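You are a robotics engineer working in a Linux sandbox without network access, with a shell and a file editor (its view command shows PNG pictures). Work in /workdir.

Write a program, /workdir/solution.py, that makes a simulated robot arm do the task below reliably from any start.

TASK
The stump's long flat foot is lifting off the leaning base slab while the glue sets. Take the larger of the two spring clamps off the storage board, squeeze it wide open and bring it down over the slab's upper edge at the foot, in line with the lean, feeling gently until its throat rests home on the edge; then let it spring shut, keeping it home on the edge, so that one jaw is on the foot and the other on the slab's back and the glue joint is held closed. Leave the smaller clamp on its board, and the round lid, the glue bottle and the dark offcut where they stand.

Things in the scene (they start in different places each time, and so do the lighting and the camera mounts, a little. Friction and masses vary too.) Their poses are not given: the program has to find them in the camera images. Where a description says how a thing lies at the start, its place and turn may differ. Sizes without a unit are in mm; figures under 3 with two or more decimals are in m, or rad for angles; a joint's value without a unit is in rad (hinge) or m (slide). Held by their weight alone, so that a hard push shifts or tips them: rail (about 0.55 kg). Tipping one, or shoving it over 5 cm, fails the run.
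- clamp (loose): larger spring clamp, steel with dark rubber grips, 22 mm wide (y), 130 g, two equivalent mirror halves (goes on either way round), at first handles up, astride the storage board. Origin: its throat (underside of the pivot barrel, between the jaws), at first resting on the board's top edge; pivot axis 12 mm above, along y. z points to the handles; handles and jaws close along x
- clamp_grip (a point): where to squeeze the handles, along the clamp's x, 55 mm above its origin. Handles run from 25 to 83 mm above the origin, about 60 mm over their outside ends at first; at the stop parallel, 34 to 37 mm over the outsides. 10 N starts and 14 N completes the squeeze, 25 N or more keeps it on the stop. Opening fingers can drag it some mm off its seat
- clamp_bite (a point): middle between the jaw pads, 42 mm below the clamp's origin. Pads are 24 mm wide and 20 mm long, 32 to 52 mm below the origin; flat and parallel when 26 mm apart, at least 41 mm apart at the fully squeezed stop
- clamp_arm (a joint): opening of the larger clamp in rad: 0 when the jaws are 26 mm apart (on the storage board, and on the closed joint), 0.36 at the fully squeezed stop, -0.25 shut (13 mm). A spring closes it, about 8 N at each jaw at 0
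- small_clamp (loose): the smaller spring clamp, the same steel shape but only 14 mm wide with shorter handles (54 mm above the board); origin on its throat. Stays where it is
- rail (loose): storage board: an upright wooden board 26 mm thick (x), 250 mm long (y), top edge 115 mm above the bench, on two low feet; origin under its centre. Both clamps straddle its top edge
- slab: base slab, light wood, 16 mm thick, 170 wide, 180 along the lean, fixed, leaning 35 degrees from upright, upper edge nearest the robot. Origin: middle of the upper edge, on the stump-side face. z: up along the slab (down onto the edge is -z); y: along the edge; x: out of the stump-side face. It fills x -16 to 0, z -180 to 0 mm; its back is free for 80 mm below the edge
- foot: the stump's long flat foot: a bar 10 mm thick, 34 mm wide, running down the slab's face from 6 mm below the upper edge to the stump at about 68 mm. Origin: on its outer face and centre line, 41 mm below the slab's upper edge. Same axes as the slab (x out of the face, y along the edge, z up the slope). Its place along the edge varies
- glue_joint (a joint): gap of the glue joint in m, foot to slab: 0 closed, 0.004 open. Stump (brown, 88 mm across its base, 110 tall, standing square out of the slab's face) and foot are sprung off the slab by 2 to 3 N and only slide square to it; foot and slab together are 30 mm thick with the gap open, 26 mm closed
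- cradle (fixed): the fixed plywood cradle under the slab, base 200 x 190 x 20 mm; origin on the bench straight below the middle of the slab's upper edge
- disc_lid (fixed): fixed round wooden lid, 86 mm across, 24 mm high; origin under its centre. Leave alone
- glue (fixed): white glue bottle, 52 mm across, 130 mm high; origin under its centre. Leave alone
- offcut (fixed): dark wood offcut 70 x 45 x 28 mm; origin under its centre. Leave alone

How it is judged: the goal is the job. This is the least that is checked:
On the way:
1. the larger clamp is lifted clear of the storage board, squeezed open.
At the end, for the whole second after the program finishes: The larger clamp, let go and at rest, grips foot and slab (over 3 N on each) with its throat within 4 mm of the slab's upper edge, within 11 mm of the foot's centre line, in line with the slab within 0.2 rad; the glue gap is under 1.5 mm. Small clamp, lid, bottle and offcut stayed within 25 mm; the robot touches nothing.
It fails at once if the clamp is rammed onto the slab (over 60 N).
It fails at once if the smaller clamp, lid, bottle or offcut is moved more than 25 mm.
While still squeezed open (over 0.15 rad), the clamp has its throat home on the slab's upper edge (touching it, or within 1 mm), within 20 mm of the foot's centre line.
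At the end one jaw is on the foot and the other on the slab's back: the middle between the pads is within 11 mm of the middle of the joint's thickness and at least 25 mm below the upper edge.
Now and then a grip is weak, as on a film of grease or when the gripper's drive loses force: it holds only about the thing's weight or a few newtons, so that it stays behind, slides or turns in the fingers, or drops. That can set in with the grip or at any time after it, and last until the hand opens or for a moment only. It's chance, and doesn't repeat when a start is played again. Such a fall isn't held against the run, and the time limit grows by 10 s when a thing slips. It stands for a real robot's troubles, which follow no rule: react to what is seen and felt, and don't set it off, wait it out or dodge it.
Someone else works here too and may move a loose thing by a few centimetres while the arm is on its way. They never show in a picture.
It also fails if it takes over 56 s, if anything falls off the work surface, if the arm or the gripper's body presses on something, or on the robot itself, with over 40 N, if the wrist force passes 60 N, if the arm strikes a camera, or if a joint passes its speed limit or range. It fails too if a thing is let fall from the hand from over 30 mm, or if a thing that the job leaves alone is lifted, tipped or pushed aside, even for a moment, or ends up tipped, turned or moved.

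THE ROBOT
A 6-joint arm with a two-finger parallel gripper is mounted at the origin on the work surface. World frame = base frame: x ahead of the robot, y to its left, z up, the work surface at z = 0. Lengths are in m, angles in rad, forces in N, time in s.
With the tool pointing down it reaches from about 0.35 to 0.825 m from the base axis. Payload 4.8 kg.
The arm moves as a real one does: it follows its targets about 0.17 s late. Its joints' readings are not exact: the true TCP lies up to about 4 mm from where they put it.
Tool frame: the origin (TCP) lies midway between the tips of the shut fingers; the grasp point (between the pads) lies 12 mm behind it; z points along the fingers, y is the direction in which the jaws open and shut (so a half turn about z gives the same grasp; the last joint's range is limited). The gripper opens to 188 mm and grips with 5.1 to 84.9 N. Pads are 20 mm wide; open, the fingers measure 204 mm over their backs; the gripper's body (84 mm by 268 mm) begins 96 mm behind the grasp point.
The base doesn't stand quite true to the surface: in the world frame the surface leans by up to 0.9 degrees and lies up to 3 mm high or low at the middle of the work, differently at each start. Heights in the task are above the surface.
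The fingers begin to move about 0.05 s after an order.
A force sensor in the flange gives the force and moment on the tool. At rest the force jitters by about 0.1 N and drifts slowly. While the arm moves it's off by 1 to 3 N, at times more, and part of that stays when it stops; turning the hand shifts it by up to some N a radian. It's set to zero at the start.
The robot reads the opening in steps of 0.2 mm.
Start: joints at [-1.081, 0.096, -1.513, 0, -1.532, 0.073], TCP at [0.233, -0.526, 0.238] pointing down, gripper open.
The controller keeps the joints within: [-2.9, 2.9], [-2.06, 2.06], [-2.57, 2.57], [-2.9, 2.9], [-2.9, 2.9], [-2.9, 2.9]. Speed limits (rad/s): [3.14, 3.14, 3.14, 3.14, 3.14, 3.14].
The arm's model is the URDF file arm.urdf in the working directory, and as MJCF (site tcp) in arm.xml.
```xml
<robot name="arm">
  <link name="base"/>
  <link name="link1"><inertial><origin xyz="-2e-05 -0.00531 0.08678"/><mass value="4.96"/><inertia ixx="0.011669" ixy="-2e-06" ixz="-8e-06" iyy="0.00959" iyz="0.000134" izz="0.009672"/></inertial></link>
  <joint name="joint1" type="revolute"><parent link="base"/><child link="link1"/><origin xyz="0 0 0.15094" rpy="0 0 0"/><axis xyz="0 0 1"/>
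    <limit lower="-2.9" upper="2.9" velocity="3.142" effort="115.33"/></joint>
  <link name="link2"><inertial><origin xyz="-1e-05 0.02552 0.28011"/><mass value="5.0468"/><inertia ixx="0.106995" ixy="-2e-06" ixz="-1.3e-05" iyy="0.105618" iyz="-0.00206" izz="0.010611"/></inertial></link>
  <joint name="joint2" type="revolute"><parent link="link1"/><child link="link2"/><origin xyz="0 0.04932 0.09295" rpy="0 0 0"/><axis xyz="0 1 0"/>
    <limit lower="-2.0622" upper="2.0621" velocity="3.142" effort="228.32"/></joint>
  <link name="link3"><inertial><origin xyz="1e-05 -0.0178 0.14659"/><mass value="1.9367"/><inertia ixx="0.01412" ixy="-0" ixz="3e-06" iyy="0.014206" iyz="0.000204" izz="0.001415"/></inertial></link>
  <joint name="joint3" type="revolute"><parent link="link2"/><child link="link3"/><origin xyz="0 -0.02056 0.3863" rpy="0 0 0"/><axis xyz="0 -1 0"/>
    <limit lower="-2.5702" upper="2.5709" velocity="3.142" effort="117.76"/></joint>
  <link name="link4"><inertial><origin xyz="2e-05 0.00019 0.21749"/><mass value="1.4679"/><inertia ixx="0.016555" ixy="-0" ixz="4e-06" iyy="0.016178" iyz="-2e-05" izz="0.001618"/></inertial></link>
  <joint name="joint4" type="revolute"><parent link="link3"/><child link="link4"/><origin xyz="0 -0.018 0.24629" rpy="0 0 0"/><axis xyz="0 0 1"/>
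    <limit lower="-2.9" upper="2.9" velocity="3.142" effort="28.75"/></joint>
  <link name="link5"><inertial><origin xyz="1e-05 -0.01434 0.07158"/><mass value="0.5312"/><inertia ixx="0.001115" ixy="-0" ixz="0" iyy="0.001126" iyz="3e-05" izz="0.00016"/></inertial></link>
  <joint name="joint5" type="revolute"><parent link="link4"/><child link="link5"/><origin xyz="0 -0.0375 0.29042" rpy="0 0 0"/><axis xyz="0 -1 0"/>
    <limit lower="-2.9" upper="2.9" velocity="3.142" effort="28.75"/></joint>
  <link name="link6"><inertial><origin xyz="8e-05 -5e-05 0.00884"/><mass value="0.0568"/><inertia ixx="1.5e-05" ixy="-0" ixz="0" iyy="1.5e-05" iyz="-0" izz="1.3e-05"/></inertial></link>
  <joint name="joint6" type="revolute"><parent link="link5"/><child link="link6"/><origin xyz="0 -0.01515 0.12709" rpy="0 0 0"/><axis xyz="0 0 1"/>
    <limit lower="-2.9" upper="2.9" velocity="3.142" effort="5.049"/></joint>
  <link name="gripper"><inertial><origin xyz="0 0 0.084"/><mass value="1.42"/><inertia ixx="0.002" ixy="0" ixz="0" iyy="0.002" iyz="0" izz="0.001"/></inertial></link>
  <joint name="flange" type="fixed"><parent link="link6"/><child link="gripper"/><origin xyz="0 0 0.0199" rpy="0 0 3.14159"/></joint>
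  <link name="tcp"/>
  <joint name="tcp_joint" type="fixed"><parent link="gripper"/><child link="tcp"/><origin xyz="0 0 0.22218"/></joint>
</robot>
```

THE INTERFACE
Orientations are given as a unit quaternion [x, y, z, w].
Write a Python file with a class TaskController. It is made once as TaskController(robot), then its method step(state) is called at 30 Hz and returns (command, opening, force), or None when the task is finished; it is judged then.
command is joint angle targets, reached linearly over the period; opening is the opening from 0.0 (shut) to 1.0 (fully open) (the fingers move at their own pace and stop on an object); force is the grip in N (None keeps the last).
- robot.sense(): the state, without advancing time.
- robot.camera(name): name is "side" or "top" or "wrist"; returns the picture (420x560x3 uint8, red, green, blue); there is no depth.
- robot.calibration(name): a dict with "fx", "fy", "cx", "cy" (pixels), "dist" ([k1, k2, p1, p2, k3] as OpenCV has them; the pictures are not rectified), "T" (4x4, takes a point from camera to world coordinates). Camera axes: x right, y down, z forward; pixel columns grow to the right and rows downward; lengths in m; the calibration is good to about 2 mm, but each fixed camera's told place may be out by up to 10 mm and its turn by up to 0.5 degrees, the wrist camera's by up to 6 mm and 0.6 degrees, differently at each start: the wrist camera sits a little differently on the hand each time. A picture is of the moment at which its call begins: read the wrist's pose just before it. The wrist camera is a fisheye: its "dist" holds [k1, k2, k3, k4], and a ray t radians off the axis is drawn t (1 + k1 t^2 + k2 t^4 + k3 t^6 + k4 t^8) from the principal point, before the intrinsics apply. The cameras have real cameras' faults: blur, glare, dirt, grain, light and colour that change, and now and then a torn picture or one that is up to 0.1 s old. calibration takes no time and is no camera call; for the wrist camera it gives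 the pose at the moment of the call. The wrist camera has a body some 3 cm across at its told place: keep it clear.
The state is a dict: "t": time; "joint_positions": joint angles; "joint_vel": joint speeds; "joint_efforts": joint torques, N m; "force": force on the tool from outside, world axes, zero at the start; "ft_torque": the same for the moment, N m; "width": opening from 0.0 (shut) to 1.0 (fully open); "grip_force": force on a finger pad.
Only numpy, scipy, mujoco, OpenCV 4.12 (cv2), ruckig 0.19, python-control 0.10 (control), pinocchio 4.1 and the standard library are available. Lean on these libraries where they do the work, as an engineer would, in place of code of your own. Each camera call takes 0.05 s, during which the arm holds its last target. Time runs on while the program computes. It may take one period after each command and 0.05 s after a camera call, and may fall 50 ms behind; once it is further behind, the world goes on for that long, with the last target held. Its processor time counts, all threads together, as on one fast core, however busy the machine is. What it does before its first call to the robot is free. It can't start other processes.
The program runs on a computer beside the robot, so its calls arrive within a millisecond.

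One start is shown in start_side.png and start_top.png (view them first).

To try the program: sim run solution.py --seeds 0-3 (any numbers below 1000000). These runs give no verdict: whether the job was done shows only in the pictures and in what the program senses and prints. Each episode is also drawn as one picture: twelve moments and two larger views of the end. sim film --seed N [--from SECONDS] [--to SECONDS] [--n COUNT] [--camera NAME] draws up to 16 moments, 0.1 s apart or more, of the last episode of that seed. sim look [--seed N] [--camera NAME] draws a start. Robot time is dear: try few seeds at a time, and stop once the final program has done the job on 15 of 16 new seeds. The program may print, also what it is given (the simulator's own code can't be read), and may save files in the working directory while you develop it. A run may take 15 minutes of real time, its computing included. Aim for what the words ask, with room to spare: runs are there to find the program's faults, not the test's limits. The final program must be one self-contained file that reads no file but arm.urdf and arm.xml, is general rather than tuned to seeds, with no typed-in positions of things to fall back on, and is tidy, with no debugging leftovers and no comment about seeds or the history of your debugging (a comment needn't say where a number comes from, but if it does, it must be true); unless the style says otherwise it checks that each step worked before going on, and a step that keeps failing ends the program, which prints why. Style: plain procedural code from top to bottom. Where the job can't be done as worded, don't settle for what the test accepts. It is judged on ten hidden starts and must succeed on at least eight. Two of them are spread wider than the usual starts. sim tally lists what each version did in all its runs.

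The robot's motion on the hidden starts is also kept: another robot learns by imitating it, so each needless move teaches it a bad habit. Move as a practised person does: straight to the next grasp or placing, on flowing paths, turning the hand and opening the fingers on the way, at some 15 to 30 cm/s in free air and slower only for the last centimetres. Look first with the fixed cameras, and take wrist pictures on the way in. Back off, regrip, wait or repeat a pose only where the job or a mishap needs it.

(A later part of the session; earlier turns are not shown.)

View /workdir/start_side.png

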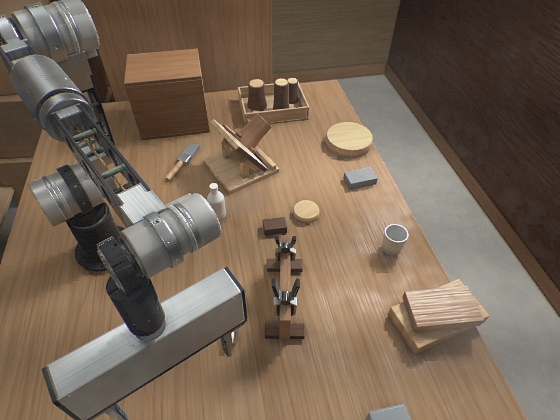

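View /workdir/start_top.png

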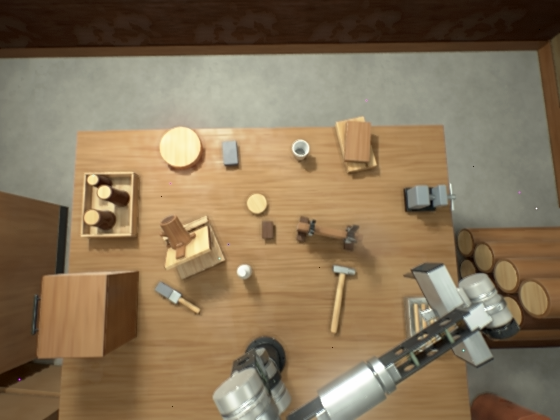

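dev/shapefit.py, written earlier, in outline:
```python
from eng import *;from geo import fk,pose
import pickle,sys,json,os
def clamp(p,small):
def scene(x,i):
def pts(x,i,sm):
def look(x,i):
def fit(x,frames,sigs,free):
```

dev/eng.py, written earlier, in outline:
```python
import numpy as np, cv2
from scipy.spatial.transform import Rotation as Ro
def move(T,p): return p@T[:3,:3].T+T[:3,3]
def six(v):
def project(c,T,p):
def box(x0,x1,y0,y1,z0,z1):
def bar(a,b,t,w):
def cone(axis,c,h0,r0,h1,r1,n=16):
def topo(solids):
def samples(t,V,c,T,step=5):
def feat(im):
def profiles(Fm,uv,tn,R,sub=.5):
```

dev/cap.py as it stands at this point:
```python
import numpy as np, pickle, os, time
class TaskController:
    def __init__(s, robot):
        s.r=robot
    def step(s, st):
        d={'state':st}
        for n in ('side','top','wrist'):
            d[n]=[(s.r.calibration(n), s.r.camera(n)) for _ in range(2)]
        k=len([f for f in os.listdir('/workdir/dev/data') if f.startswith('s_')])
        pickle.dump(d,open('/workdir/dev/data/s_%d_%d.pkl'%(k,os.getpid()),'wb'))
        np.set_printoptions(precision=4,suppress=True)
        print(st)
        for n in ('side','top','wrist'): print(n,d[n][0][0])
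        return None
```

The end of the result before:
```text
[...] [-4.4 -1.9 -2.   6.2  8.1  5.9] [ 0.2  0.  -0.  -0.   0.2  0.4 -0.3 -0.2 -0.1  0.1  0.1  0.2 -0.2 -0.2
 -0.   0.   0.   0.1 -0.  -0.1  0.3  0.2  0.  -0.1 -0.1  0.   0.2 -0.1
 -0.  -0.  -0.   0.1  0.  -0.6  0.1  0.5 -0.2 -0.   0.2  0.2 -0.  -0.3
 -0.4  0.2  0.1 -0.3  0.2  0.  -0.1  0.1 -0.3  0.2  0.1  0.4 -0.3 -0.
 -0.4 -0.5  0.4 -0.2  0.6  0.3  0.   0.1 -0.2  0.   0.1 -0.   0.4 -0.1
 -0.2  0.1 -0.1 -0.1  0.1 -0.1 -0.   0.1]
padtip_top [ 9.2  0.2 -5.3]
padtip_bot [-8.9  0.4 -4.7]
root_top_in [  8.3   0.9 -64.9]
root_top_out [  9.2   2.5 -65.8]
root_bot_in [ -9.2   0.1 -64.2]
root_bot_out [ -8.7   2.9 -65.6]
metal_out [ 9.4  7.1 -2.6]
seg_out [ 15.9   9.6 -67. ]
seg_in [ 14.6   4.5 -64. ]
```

```bash
cd /workdir/dev; export OMP_NUM_THREADS=1 OPENBLAS_NUM_THREADS=1; cat > f3.py <<'E'
from shapefit import *
x=np.load('x2.npy')
for n,v in dict(pl=-65,fl=-65,ft2=7.5,ft3=10,fx2=15,fi=4,pw2=9,fx3=9.5,pt=2.8,pw=9,pz=-5,po=0,ft=7,fz=-3,fx=9.5,m0=-4.4,m4=8,m5=5.9).items(): x[names.index(n)]=mu[names.index(n)]=v
x=fit(x,range(20),[1,1,1,.7,.7,.7],lambda n:True)
print({n:round(float(v),1) for n,v in zip(names,x) if n[0]!='e'});np.save('x3.npy',x)
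show(x,[[(0,(130,215,520,325))],[(2,(130,215,520,325))],[(10,(130,215,520,325))]],'b.png')
show(x,[[(8,(270,180,370,280)),(12,(265,180,365,280))]],'a.png',8)
E
python3 f3.py; cd ..; sed -i "s#s_%d_%d.pkl'%(k,os.getpid())#s_%d.pkl'%(time.time_ns())#; /print/d" dev/cap.py; cat dev/cap.py; for s in 2 3 4 5 6 7 8 9 10 11 12 13 14 15; do sim run dev/cap.py --seeds $s >/dev/null; mv dev/data/s_*.pkl dev/data/start$s.pkl; done; ls dev/data
```

View /workdir/dev/b.png

View /workdir/dev/a.png

```text
{'rx': 642.9, 'ry': -282.8, 'rz': -0.3, 'ra': -76.8, 'rb': 5.0, 'rc': 5.9, 'cy': 67.1, 'sy': -67.5, 'fw': 49.7, 'fy0': 83.2, 'fy1': 117.1, 'fh': 17.4, 'br': 11.1, 'bw': 25.5, 'g0x': 18.5, 'g0z': 29.8, 'g1x': 27.3, 'g1z': 80.5, 'gt': 8.2, 'gw': 20.8, 'j0x': 25.0, 'j0z': -3.4, 'j1x': 21.9, 'j1z': -50.3, 'jt': 5.3, 'jw': 21.5, 'px': 19.7, 's1x': 22.2, 's1z': 52.7, 's0x': 18.5, 's0z': 28.1, 'sgw': 13.3, 'sx': 449.3, 'sY': 176.9, 'sz': 178.5, 'sa': -144.5, 'sb': 8.1, 'sc': 5.1, 'fo': 16.1, 'b0': -56.0, 'b1': 145.5, 'bw2': 95.8, 'l0': 116.1, 'l1': 132.7, 'lh': 43.0, 'lw': 96.1, 'stz': -117.4, 'r0': 44.1, 'r1': 36.2, 'r2': 33.8, 'h1': 45.0, 'h2': 114.1, 'k0': 14.0, 'k1': 25.8, 'kz': -70.6, 'kw': 12.2, 'pl': -64.4, 'fl': -64.4, 'ft2': 11.4, 'ft3': 11.5, 'fx2': 15.4, 'fi': 3.1, 'pw2': 9.0, 'fx3': 9.2, 'pt': 3.1, 'pw': 9.0, 'pz': -4.2, 'po': -0.4, 'ft': 8.1, 'fz': -1.4, 'fx': 9.2, 'm0': -4.2, 'm1': -2.2, 'm2': -1.0, 'm3': 5.4, 'm4': 7.0, 'm5': 6.9}
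import numpy as np, pickle, os, time
class TaskController:
    def __init__(s, robot):
        s.r=robot
    def step(s, st):
        d={'state':st}
        for n in ('side','top','wrist'):
            d[n]=[(s.r.calibration(n), s.r.camera(n)) for _ in range(2)]
        k=len([f for f in os.listdir('/workdir/dev/data') if f.startswith('s_')])
        pickle.dump(d,open('/workdir/dev/data/s_%d.pkl'%(time.time_ns()),'wb'))
        return None
scan0.pkl
start0.pkl
start1.pkl
start10.pkl
start11.pkl
start12.pkl
start13.pkl
start14.pkl
start15.pkl
start2.pkl
start3.pkl
start4.pkl
start5.pkl
start6.pkl
start7.pkl
start8.pkl
start9.pkl
```

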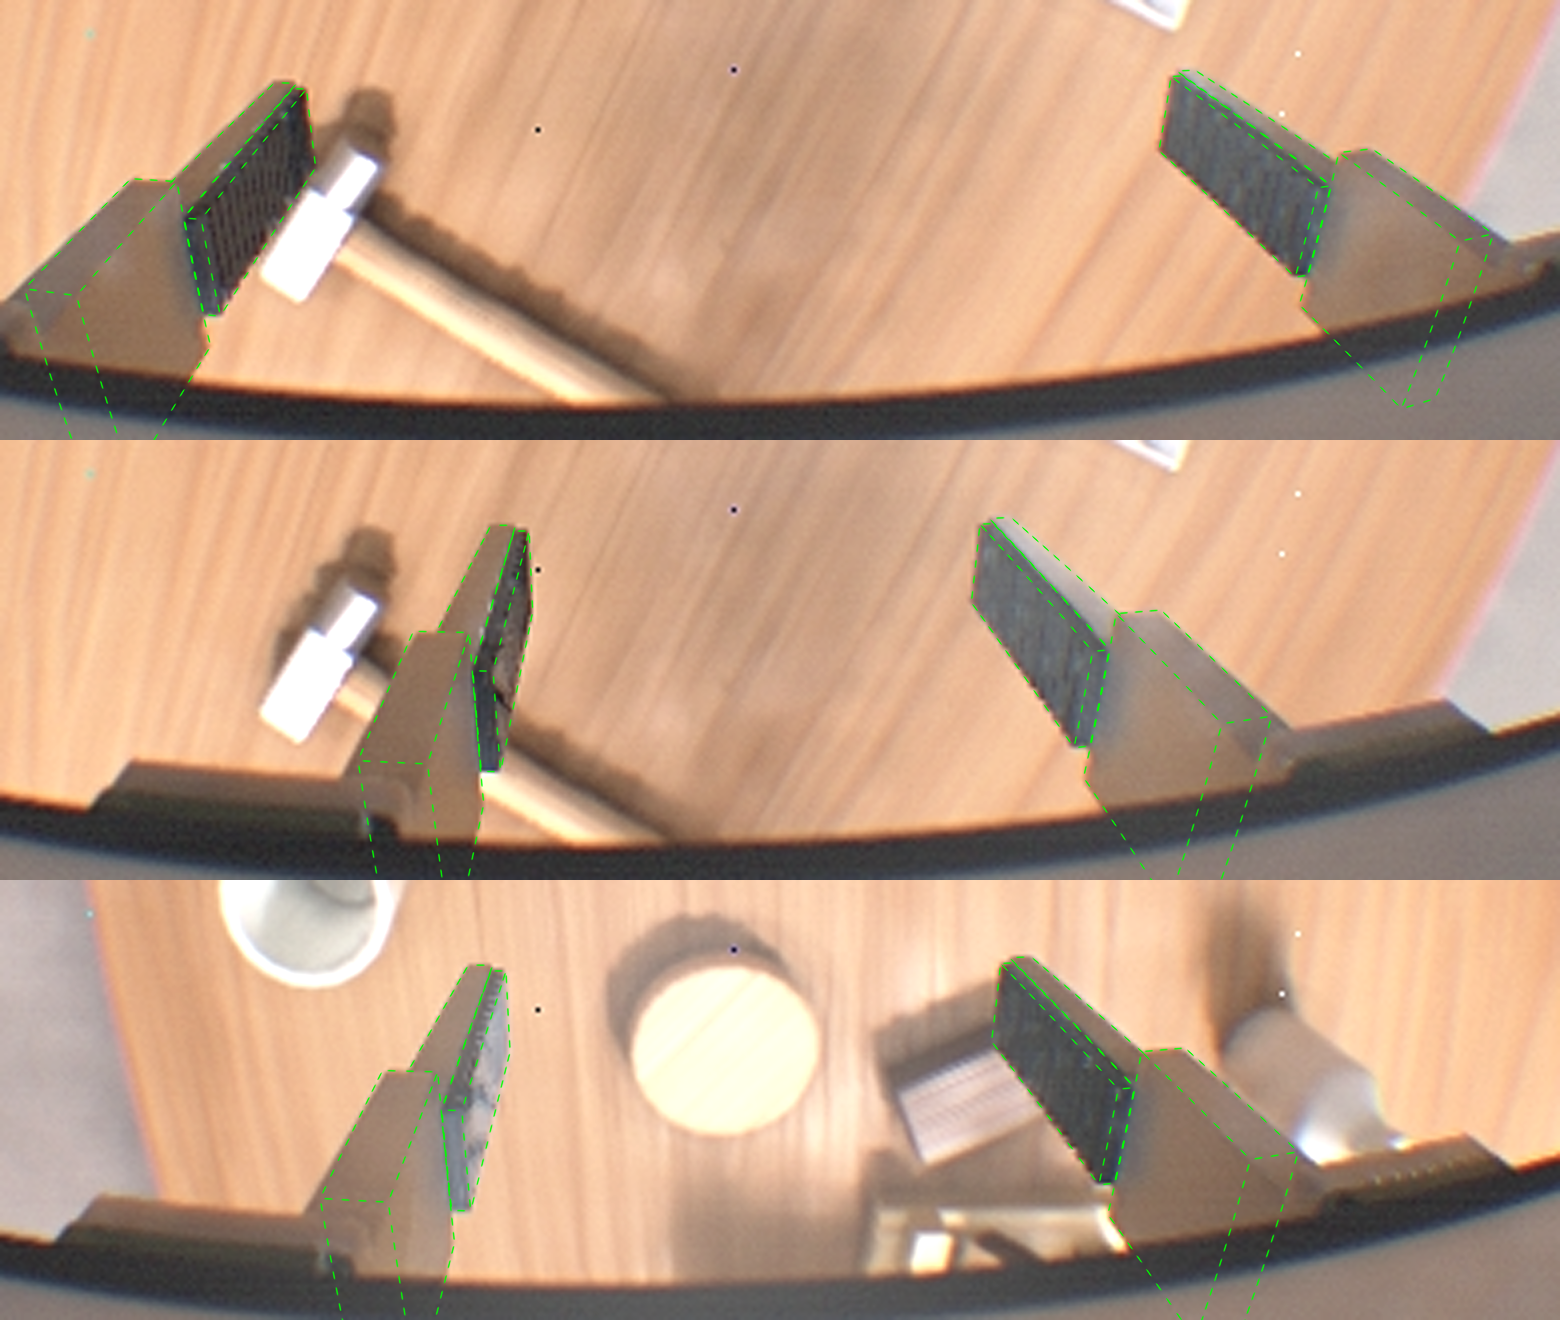

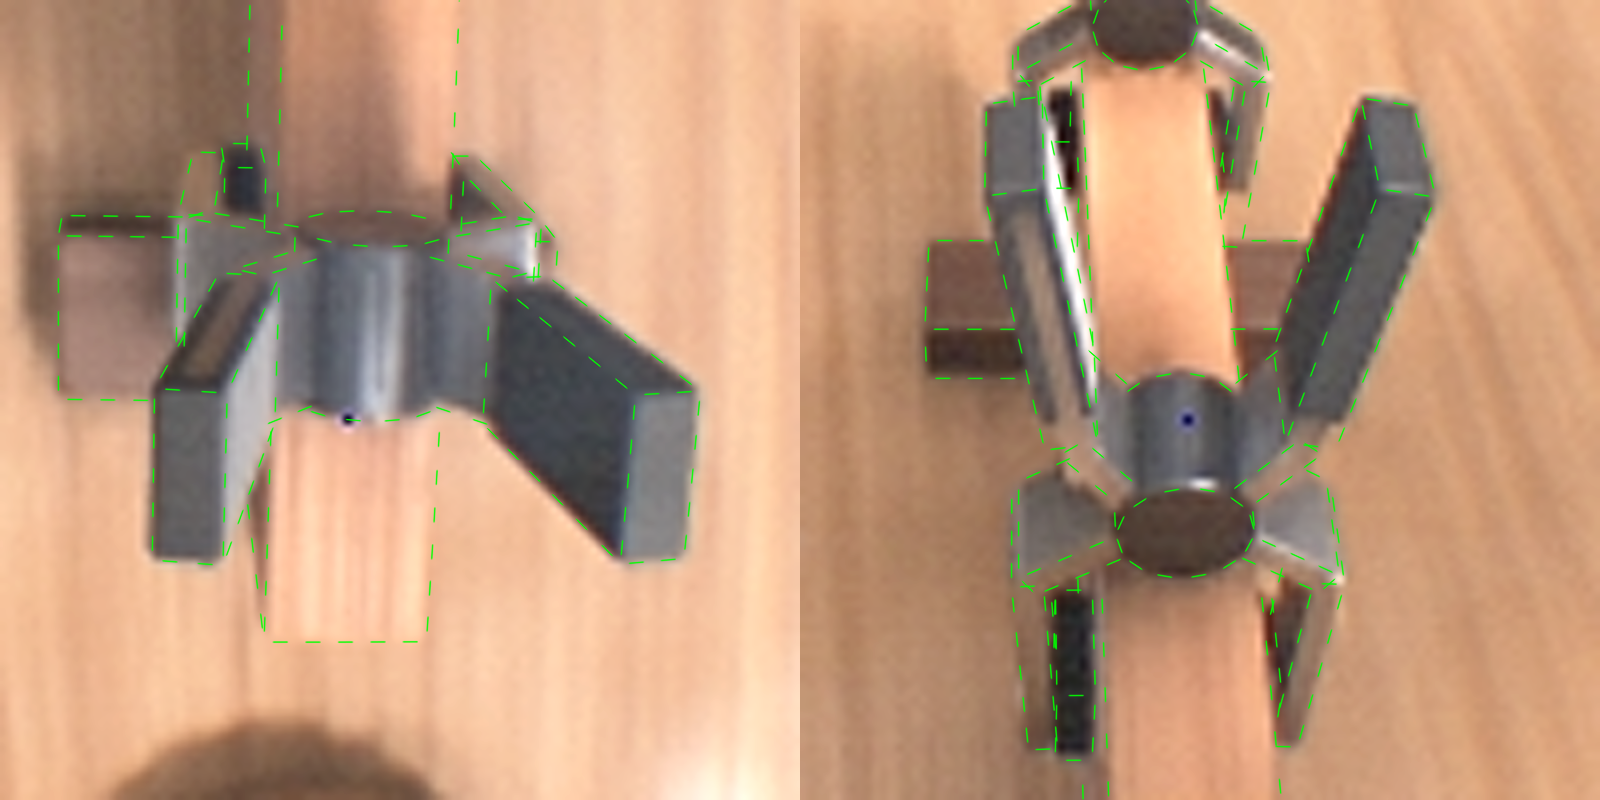

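```bash
cd /workdir/dev; export OMP_NUM_THREADS=1 OPENBLAS_NUM_THREADS=1; cat > p1_vision.py <<'E'
"""Take the larger spring clamp off its board and clamp the stump's foot to the leaning slab.

Things are found by matching the edges of simple solid models to the pictures: roughly in the
fixed cameras, then finely in the wrist camera, whose mount is corrected from the fingers it sees.
The job itself is the generator `job` at the end, which yields one command per control period.
"""
import os
from types import SimpleNamespace

import cv2
import mujoco
import numpy as np
import ruckig
from scipy.interpolate import BSpline
from scipy.ndimage import maximum_filter
from scipy.spatial.transform import Rotation

cv2.setNumThreads(1)

MM = 0.001
PERIOD = 1 / 30
CAMERA_TIME = 0.05
FULL_OPENING = 188 * MM
LEAN = np.radians(35)
BOARD_TOP = 115 * MM
SLAB_TOP = 178 * MM                 # height of the slab's upper edge over the bench
PIVOT = 12 * MM                     # height of the clamp's pivot over its throat


# ---------------------------------------------------------------- poses

def pose(x=0.0, y=0.0, z=0.0, yaw=0.0, pitch=0.0, roll=0.0):
    """4x4 pose from a place and turns about z, then y, then x."""
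    (ca, cb, cc), (sa, sb, sc) = np.cos([yaw, pitch, roll]), np.sin([yaw, pitch, roll])
    return np.array([[ca * cb, ca * sb * sc - sa * cc, ca * sb * cc + sa * sc, x],
                     [sa * cb, sa * sb * sc + ca * cc, sa * sb * cc - ca * sc, y],
                     [-sb, cb * sc, cb * cc, z],
                     [0.0, 0.0, 0.0, 1.0]])


def carry(frame, points):
    return points @ frame[:3, :3].T + frame[:3, 3]


def difference(a, b):
    """Shift and rotation vector, in world axes, that take pose b to pose a."""
    return np.r_[a[:3, 3] - b[:3, 3], Rotation.from_matrix(a[:3, :3] @ b[:3, :3].T).as_rotvec()]


def displaced(frame, change):
    """The pose moved by a shift and a rotation vector, in world axes."""
    moved = frame.copy()
    moved[:3, 3] += change[:3]
    moved[:3, :3] = Rotation.from_rotvec(change[3:]).as_matrix() @ frame[:3, :3]
    return moved


# ---------------------------------------------------------------- shapes
# A solid is convex and given by its two end outlines. The three makers take mm.

def box(x0, x1, y0, y1, z0, z1):
    return MM * np.array([[(x0, y0, z), (x1, y0, z), (x1, y1, z), (x0, y1, z)] for z in (z0, z1)])


def bar(start, end, thickness, width):
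    """Flat bar between two (x, z) points, centred on y = 0."""
    a, b = np.array(start, float), np.array(end, float)
    n = (b - a)[::-1] * (1, -1) * thickness / 2 / np.linalg.norm(b - a)
    return MM * np.array([[(x, y, z) for x, z in (a - n, a + n, b + n, b - n)]
                          for y in (-width / 2, width / 2)])


def cone(axis, centre, *ends):
    """Round solid along an axis (0, 1 or 2); each end is (place on the axis, radius)."""
    a = np.arange(12) * np.pi / 6
    rings = [np.c_[np.full(12, h), centre[0] + r * np.cos(a), centre[1] + r * np.sin(a)] for h, r in ends]
    return MM * np.roll(np.array(rings), axis, 2)


def corners(solids):
    return np.vstack([solid.reshape(-1, 3) for solid in solids])


def clamp_solids(large=True, angle=0.0):
    width, handle_end = (21.5, (27.3, 80.5)) if large else (13.5, (22.2, 52.7))
    half = [bar((18.5, 29.5), handle_end, 8.2, width - 0.5), bar((5, 14), (18.5, 29.5), 5, width),
            bar((5, 10), (25, -3.4), 5.3, width), bar((25, -3.4), (22, -50.5), 5.3, width),
            box(13, 19.5, -width / 2 - 1, width / 2 + 1, -52, -32)]
    swing = pose(z=PIVOT, pitch=-angle / 2) @ pose(z=-PIVOT)
    half = [carry(swing, solid) for solid in half]
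    barrel = cone(1, (12, 0), (-width / 2 - 2, 11.2), (width / 2 + 2, 11.2))
    return half + [solid * (-1, 1, 1) for solid in half] + [barrel]


def finger_solids(opening):
    pad, tip = box(-9, 9, -0.3, 2.7, -64.4, -4.2), box(-9.2, 9.2, 2.7, 7.7, -64.4, -1.4)
    tip[0, 2:, 1] = 11 * MM
    finger = [solid + (0, opening / 2, 0) for solid in (pad, tip, box(-15.4, 15.4, 2.7, 11.1, -100, -64.4))]
    return finger + [solid * (1, -1, 1) for solid in finger]


def make_model(parts, place):
    """Faces and edges of a thing made of several parts (lists of solids).

    place(x) gives each part's pose for the thing's parameters x.
    """
    solids = [solid for part in parts for solid in part]
    faces, first_face, edges, edge_faces, rounded, base = [], [], [], [], [], 0
    for solid in solids:
        n, f = solid.shape[1], len(faces)
        ring = [(i, (i + 1) % n) for i in range(n)]
        points = solid.reshape(-1, 3)
        for face in [(i, j, n + i) for i, j in ring] + [(0, 1, 2), (n, n + 1, n + 2)]:
            a, b, c = points[list(face)]
            outward = np.linalg.det([b - a, c - a, a - points.mean(0)]) > 0
            faces.append(base + np.array(face if outward else face[::-1]))
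        for i, j in ring:
            edges += [(base + i, base + j), (base + n + i, base + n + j), (base + j, base + n + j)]
            edge_faces += [(f + i, f + n), (f + i, f + n + 1), (f + i, f + j)]
            rounded += [False, False, n > 4]
        first_face.append(f)
        base += 2 * n
    local = [corners(part) for part in parts]
    return SimpleNamespace(
        faces=np.array(faces), first_face=np.array(first_face), edges=np.array(edges),
        edge_faces=np.array(edge_faces), rounded=np.array(rounded), place=place,
        part=np.repeat(np.arange(len(parts)), [len(points) for points in local]),
        corners=lambda x: np.vstack([carry(frame, points) for frame, points in zip(place(x), local)]))


def place_rail(x):
    """x: the board's pose, each clamp's place along it, and the larger clamp's lift and lean."""
    board = pose(*x[:6])
    return board, board @ pose(0, x[6], BOARD_TOP + x[8], roll=x[9]), board @ pose(0, x[7], BOARD_TOP)


def place_slab(x):
    """x: the cradle's pose and the foot's place along the slab's upper edge."""
    cradle = pose(*x[:6])
    slab = cradle @ pose(z=SLAB_TOP, pitch=-LEAN)
    return cradle, slab @ pose(y=x[6]), slab


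def place_whole(x):
    return [pose(*x)]


BOARD_SOLIDS = [box(-13, 13, -125, 125, 17, 115), box(-50, 50, 83, 117, 0, 17), box(-50, 50, -117, -83, 0, 17)]
CRADLE_SOLIDS = [box(-55, 145, -95, 95, 0, 20), box(116, 132.5, -95, 95, 20, 43)]
STUMP_SOLIDS = [box(4, 14, -17, 17, -78, -6), box(14, 26, -12, 12, -85, -70.5),
                cone(0, (0, -117.4), (4, 43), (114, 33))]
SLAB_SOLIDS = [box(-16, 0, -85, 85, -180, 0)]

BOARD = make_model([BOARD_SOLIDS], place_whole)
RAIL = make_model([BOARD_SOLIDS, clamp_solids(), clamp_solids(large=False)], place_rail)
SLAB = make_model([CRADLE_SOLIDS, STUMP_SOLIDS, SLAB_SOLIDS], place_slab)


# ---------------------------------------------------------------- matching shapes to pictures

def make_view(picture, lens, camera_pose):
    """A picture prepared for edge matching.

    `colour` is brightness and two colour differences, relative to the surroundings. `field` is the
    edge direction as a doubled angle, with a length that goes from 0 (flat) to 1 (a clear edge).
    """
    rgb = cv2.medianBlur(picture, 3).astype(np.float32)
    rgb /= cv2.blur(rgb, (41, 41)) + 12
    colour = cv2.transform(rgb, np.float32([[0.3, 0.5, 0.2], [1.2, -1.2, 0], [0, 0.8, -0.8]]))
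    soft = cv2.GaussianBlur(colour, (3, 3), 0.7)
    gx, gy = cv2.Sobel(soft, -1, 1, 0, scale=1 / 8), cv2.Sobel(soft, -1, 0, 1, scale=1 / 8)
    xx, yy, xy = (cv2.transform(g, np.ones((1, 3), np.float32)) for g in (gx * gx, gy * gy, gx * gy))
    floor = 0.02 ** 2 + 3 * float(np.median((xx + yy)[100:300:4, 150:420:4]))
    total = xx + yy + floor
    return SimpleNamespace(lens=lens, pose=camera_pose, colour=colour, floor=floor,
                           field=cv2.merge([(xx - yy) / total, 2 * xy / total]),
                           clear=np.ones(picture.shape[:2], np.uint8))


def to_pixels(lens, x, y, z):
    k = [float(value) for value in lens["dist"]]
    if len(k) == 4:
        r = np.sqrt(x * x + y * y) + 1e-9
        t = np.arctan2(r, z)
        s = t * t
        gain = t * (1 + s * (k[0] + s * (k[1] + s * (k[2] + s * k[3])))) / r
        u, v = x * gain, y * gain
    else:
        u, v = x / z, y / z
        if any(k):
            s = u * u + v * v
            gain = 1 + s * (k[0] + s * (k[1] + s * k[4])) + 2 * k[2] * v + 2 * k[3] * u
            u, v = u * gain + k[3] * s, v * gain + k[2] * s
    return u * float(lens["fx"]) + float(lens["cx"]), v * float(lens["fy"]) + float(lens["cy"])


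def project(view, points):
    return np.stack(to_pixels(view.lens, *((points - view.pose[:3, 3]) @ view.pose[:3, :3]).T), -1)


def hide(view, solids):
    """Mark the parts of the picture that these solids cover as not to be used."""
    for solid in solids:
        outline = cv2.convexHull(np.int32(project(view, solid.reshape(-1, 3)).round()))
        for image in (view.clear, view.field):
            cv2.fillConvexPoly(image, outline, 0)
            cv2.polylines(image, [outline], True, 0, 5)


def visible_edges(view, model, x, spacing):
    """Points, about `spacing` pixels apart, on those edges of the model that the camera can see."""
    points = model.corners(x)
    a, b, c = points[model.faces.T]
    normal = np.cross(b - a, c - a)
    normal /= np.linalg.norm(normal, axis=1)[:, None]
    level = (normal * a).sum(1) - 0.2 * MM
    eye = normal @ view.pose[:3, 3] - level
    facing = (eye > 0)[model.edge_faces]
    drawn = np.where(model.rounded, facing[:, 0] != facing[:, 1], facing.any(1))
    length = np.linalg.norm(np.subtract(*project(view, points)[model.edges.T]), axis=1)
    count = drawn * np.minimum(length / spacing + 0.5, 40).astype(int)
    edge = np.repeat(np.arange(len(count)), count)
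    share = ((np.arange(len(edge)) - np.repeat(count.cumsum() - count, count) + 0.5) / count[edge])[:, None]
    start, end = model.edges[edge].T
    spot = points[start] * (1 - share) + points[end] * share

    # Clip each line of sight against every solid's faces.
    height = np.float32(np.einsum("fk,nk->fn", normal, spot) - level[:, None])
    eye = np.float32(eye[:, None])
    crossing = height / (height - eye + 1e-12)
    enter = np.maximum.reduceat(np.where(height > 0, np.where(eye > 0, 9, crossing), 0), model.first_face)
    leave = np.minimum.reduceat(np.where((height <= 0) & (eye > 0), crossing, 1), model.first_face)
    pixel = project(view, spot)
    seen = ~(enter < leave).any(0) & (sample(view.clear, *pixel.T[:, :, None]).ravel() > 0)

    start, end, share, spot, pixel = start[seen], end[seen], share[seen], spot[seen], pixel[seen]
    along = project(view, spot + 0.01 * (points[end] - points[start])) - pixel
    along /= np.linalg.norm(along, axis=1)[:, None]
    return SimpleNamespace(start=start, end=end, share=share, spot=spot, pixel=pixel, along=along,
                           across=along[:, ::-1] * (-1, 1), part=model.part[start])


def sample(image, u, v, method=cv2.INTER_LINEAR):
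    if not u.size:
        return np.zeros(u.shape + image.shape[2:], np.float32)
    return cv2.remap(image, np.asarray(u, np.float32), np.asarray(v, np.float32), method)


def edge_scores(view, edges, shifts, chosen=slice(None)):
    """For each shift in the world, the summed agreement of the chosen edge points with the picture."""
    turn = view.pose[:3, :3]
    spot, shifts = np.float32((edges.spot[chosen] - view.pose[:3, 3]) @ turn), np.float32(shifts @ turn)
    field = sample(view.field, *to_pixels(view.lens, *(shifts[:, k, None] + spot[:, k] for k in range(3))))
    nx, ny = np.float32(edges.across[chosen].T)
    return np.einsum("sk,k->s", field.reshape(len(shifts), -1), np.c_[nx * nx - ny * ny, 2 * nx * ny].ravel())


def agreement(view, model, x, part=None):
    """Mean agreement (1 is perfect) of the model, or of one part of it, with the picture."""
    edges = visible_edges(view, model, x, 4)
    chosen = np.ones(len(edges.part), bool) if part is None else edges.part == part
    return edge_scores(view, edges, np.zeros((1, 3)), chosen)[0] / max(chosen.sum(), 20)


def grid(xs, ys):
    return np.array(np.meshgrid(xs, ys, [0.0], indexing="ij")).reshape(3, -1).T


def search_near(view, model, x, reach, step, turns):
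    """The best match among level shifts up to `reach` and the given changes of yaw."""
    steps = np.arange(-round(reach / step), round(reach / step) + 1) * step
    shifts, best, best_score = grid(steps, steps), x, -np.inf
    for turn in turns:
        trial = x.copy()
        trial[3] += turn
        edges = visible_edges(view, model, trial, 7)
        scores = edge_scores(view, edges, shifts) / max(len(edges.part), 20)
        if scores.max() > best_score:
            trial[:3] += shifts[scores.argmax()]
            best, best_score = trial, scores.max()
    return best


def slide_scores(view, model, x, part, index, places):
    """Mean agreement of one part at each of the places along its y axis, which x[index] sets."""
    edges = visible_edges(view, model, x, 3)
    chosen = edges.part == part
    shifts = np.outer(places - x[index], model.place(x)[0][:3, 1])
    return edge_scores(view, edges, shifts, chosen) / max(chosen.sum(), 20)


def fit(view, model, x, expected, spread, widths=(3.0, 1.5, 1.0)):
    """Pull the model's edges onto the picture's, under a Gaussian prior (expected, spread).

    Parameters with no spread stay fixed. Each width is one round's catch range in pixels.
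    """
    x, spread = np.array(x, float), np.array(spread, float)
    free = np.flatnonzero(spread)
    prior = 1 / spread[free] ** 2
    for width in widths:
        edges = visible_edges(view, model, x, 4)
        rows = np.arange(len(edges.part))
        if len(rows) < 10:
            break
        slopes = np.empty((len(rows), len(free)))
        for column, index in enumerate(free):
            points = model.corners(x + 1e-4 * (np.arange(len(x)) == index))
            moved = project(view, points[edges.start] * (1 - edges.share) + points[edges.end] * edges.share)
            slopes[:, column] = ((moved - edges.pixel) * edges.across).sum(1) / 1e-4

        # Peaks of contrast across each edge are its candidates.
        offsets = np.arange(-3 * width - 2, 3 * width + 2.1, 0.5)
        line = edges.pixel.T[:, :, None] + edges.across.T[:, :, None] * offsets
        profile = sum(sample(view.colour, *(line + k * edges.along.T[:, :, None])) for k in (-1.5, 0, 1.5)) / 3
        contrast = np.linalg.norm(profile[:, 3:] - profile[:, :-3], axis=2) / 1.5
        before, middle, after = contrast[:, :-2], contrast[:, 1:-1], contrast[:, 2:]
        strength = (middle > before) * (middle >= after) * middle ** 2 / (middle ** 2 + 2 * view.floor)
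        peaks = offsets[2:-3] + 0.25 + 0.25 * np.clip((after - before) / (2 * middle - before - after + 1e-9), -1, 1)

        change = np.zeros(len(free))
        for catch in width * np.array([1.0, 0.85, 0.7, 0.6]):
            weights = strength * np.exp(-0.5 * ((peaks - (slopes @ change)[:, None]) / catch) ** 2)
            best = weights.argmax(1)
            weighted = slopes.T * weights[rows, best] / max(width, 1.5) ** 2
            change = np.linalg.solve(weighted @ slopes + np.diag(prior),
                                     weighted @ peaks[rows, best] + prior * (expected - x)[free])
        x[free] += change
    return x
E
cat > p2_find.py <<'E'


# ---------------------------------------------------------------- finding the things

CLAMP_PLACES = np.arange(-112, 113, 2) * MM
FOOT_PLACES = np.arange(-60, 61, 2) * MM


def search_bench(views, model, x, yaws, count):
    """The likeliest poses of a thing anywhere within the arm's reach, best first."""
    xs, ys = np.arange(0.30, 0.82, 0.01), np.arange(-0.52, 0.53, 0.01)
    middle = np.array([xs.mean(), ys.mean(), 0.0])
    scores = np.zeros((len(yaws), len(xs), len(ys)))
    for view, spacing, slack in views:
        blurred = SimpleNamespace(**{**vars(view), "field": cv2.GaussianBlur(view.field, (0, 0), 1.0)})
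        for k, yaw in enumerate(yaws):
            edges = visible_edges(view, model, np.r_[middle, yaw, x[4:]], spacing)
            layer = edge_scores(blurred, edges, grid(xs, ys) - middle).reshape(len(xs), -1) / len(edges.part)
            scores[k] += maximum_filter(layer, slack)
    peaks = np.argwhere(scores == maximum_filter(scores, 5))
    peaks = peaks[np.argsort(-scores[tuple(peaks.T)])[:count]]
    return [np.r_[xs[i], ys[j], 0.0, yaws[k], x[4:]] for k, i, j in peaks], scores[tuple(peaks.T)]
E
cat > t1.py <<'E'
exec(open('p1_vision.py').read()+open('p2_find.py').read())
import pickle,time
from eng import draw
out=[]
for s in range(16):
    d=pickle.load(open('data/start%d.pkl'%s,'rb'));t=time.time()
    V={n:make_view(d[n][0][1],d[n][0][0],d[n][0][0]['T']) for n in('top','side')};t1=time.time()
    vs=[(V['top'],5,1),(V['side'],8,3)]
    a,sa=search_bench(vs,BOARD,np.zeros(6),np.radians(np.arange(-90,90,7.5)),4);t2=time.time()
    b,sb=search_bench(vs,SLAB,np.zeros(7),np.radians(np.arange(-67.5,68,7.5)),4);t3=time.time()
    print(s,np.round([t1-t,t2-t1,t3-t2],2),np.round(a[0][[0,1,3]],2),sa.round(2),np.round(b[0][[0,1,3]],2),sb.round(2),[round(v.floor**.5,3) for v in V.values()])
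    e=[visible_edges(V['top'],m,x,3) for m,x in((BOARD,a[0]),(SLAB,b[0]))]
    out.append(draw(d['top'][0][1],np.vstack([k.pixel for k in e]),np.vstack([k.along for k in e]),(150,140,400,280),2))
cv2.imwrite('a.png',np.vstack([np.hstack(out[i*4:i*4+4]) for i in range(4)]))
E
python3 t1.py
```

View /workdir/dev/a.png

```text
0 [0.02 0.27 0.6 ] [ 0.65 -0.28 -0.13] [0.42 0.41 0.41 0.4 ] [ 0.46  0.18 -0.13] [0.73 0.32 0.26 0.25] [0.031, 0.036]
1 [0.03 0.27 0.41] [ 0.56  0.31 -0.26] [0.58 0.33 0.32 0.3 ] [ 0.58 -0.27  0.39] [0.7  0.31 0.28 0.27] [0.037, 0.038]
2 [0.01 0.26 0.41] [ 0.64 -0.11 -0.26] [0.5  0.47 0.43 0.39] [ 0.44  0.22 -0.13] [0.76 0.29 0.26 0.25] [0.047, 0.036]
3 [0.01 0.25 0.43] [ 0.57  0.43 -1.57] [0.39 0.39 0.37 0.36] [ 0.47 -0.2   0.13] [0.71 0.34 0.33 0.26] [0.032, 0.04]
4 [0.01 0.23 0.4 ] [ 0.59 -0.33  0.  ] [0.48 0.38 0.29 0.29] [ 0.56  0.28 -0.13] [0.74 0.29 0.28 0.27] [0.031, 0.051]
5 [0.01 0.27 0.4 ] [0.63 0.19 0.  ] [0.48 0.48 0.43 0.36] [ 0.47 -0.11  0.  ] [0.88 0.3  0.27 0.27] [0.029, 0.038]
6 [0.01 0.26 0.49] [ 0.61 -0.13  0.39] [0.53 0.42 0.31 0.31] [0.44 0.13 0.13] [0.62 0.28 0.26 0.22] [0.054, 0.037]
7 [0.02 0.26 0.41] [0.55 0.12 0.  ] [0.49 0.39 0.34 0.34] [ 0.47 -0.28  0.  ] [0.73 0.28 0.27 0.26] [0.032, 0.035]
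8 [0.02 0.3  0.38] [0.41 0.28 0.26] [0.46 0.44 0.32 0.31] [0.41 0.26 0.26] [0.71 0.27 0.27 0.27] [0.041, 0.034]
9 [0.01 0.24 0.38] [0.46 0.25 0.52] [0.35 0.34 0.31 0.31] [ 0.62 -0.24  0.26] [0.58 0.27 0.25 0.23] [0.044, 0.036]
10 [0.01 0.25 0.49] [ 0.48 -0.15  0.65] [0.51 0.43 0.41 0.4 ] [0.54 0.25 0.  ] [0.75 0.29 0.27 0.25] [0.032, 0.03]
11 [0.03 0.26 0.44] [ 0.47 -0.13 -0.52] [0.56 0.37 0.32 0.31] [ 0.37  0.29 -0.13] [0.72 0.3  0.27 0.25] [0.028, 0.035]
12 [0.01 0.26 0.63] [0.45 0.18 0.  ] [0.62 0.41 0.4  0.4 ] [ 0.45 -0.3   0.  ] [0.52 0.27 0.24 0.24] [0.033, 0.031]
13 [0.02 0.22 0.35] [ 0.42 -0.14  0.  ] [0.43 0.43 0.38 0.35] [ 0.42 -0.15  0.  ] [0.71 0.25 0.25 0.25] [0.041, 0.036]
14 [0.01 0.25 0.43] [ 0.53  0.09 -0.26] [0.62 0.38 0.35 0.34] [ 0.46 -0.31  0.39] [0.83 0.32 0.31 0.27] [0.034, 0.033]
15 [0.02 0.23 0.37] [ 0.55 -0.27  0.13] [0.76 0.48 0.41 0.35] [ 0.52  0.32 -0.13] [0.77 0.3  0.28 0.27] [0.032, 0.031]
```

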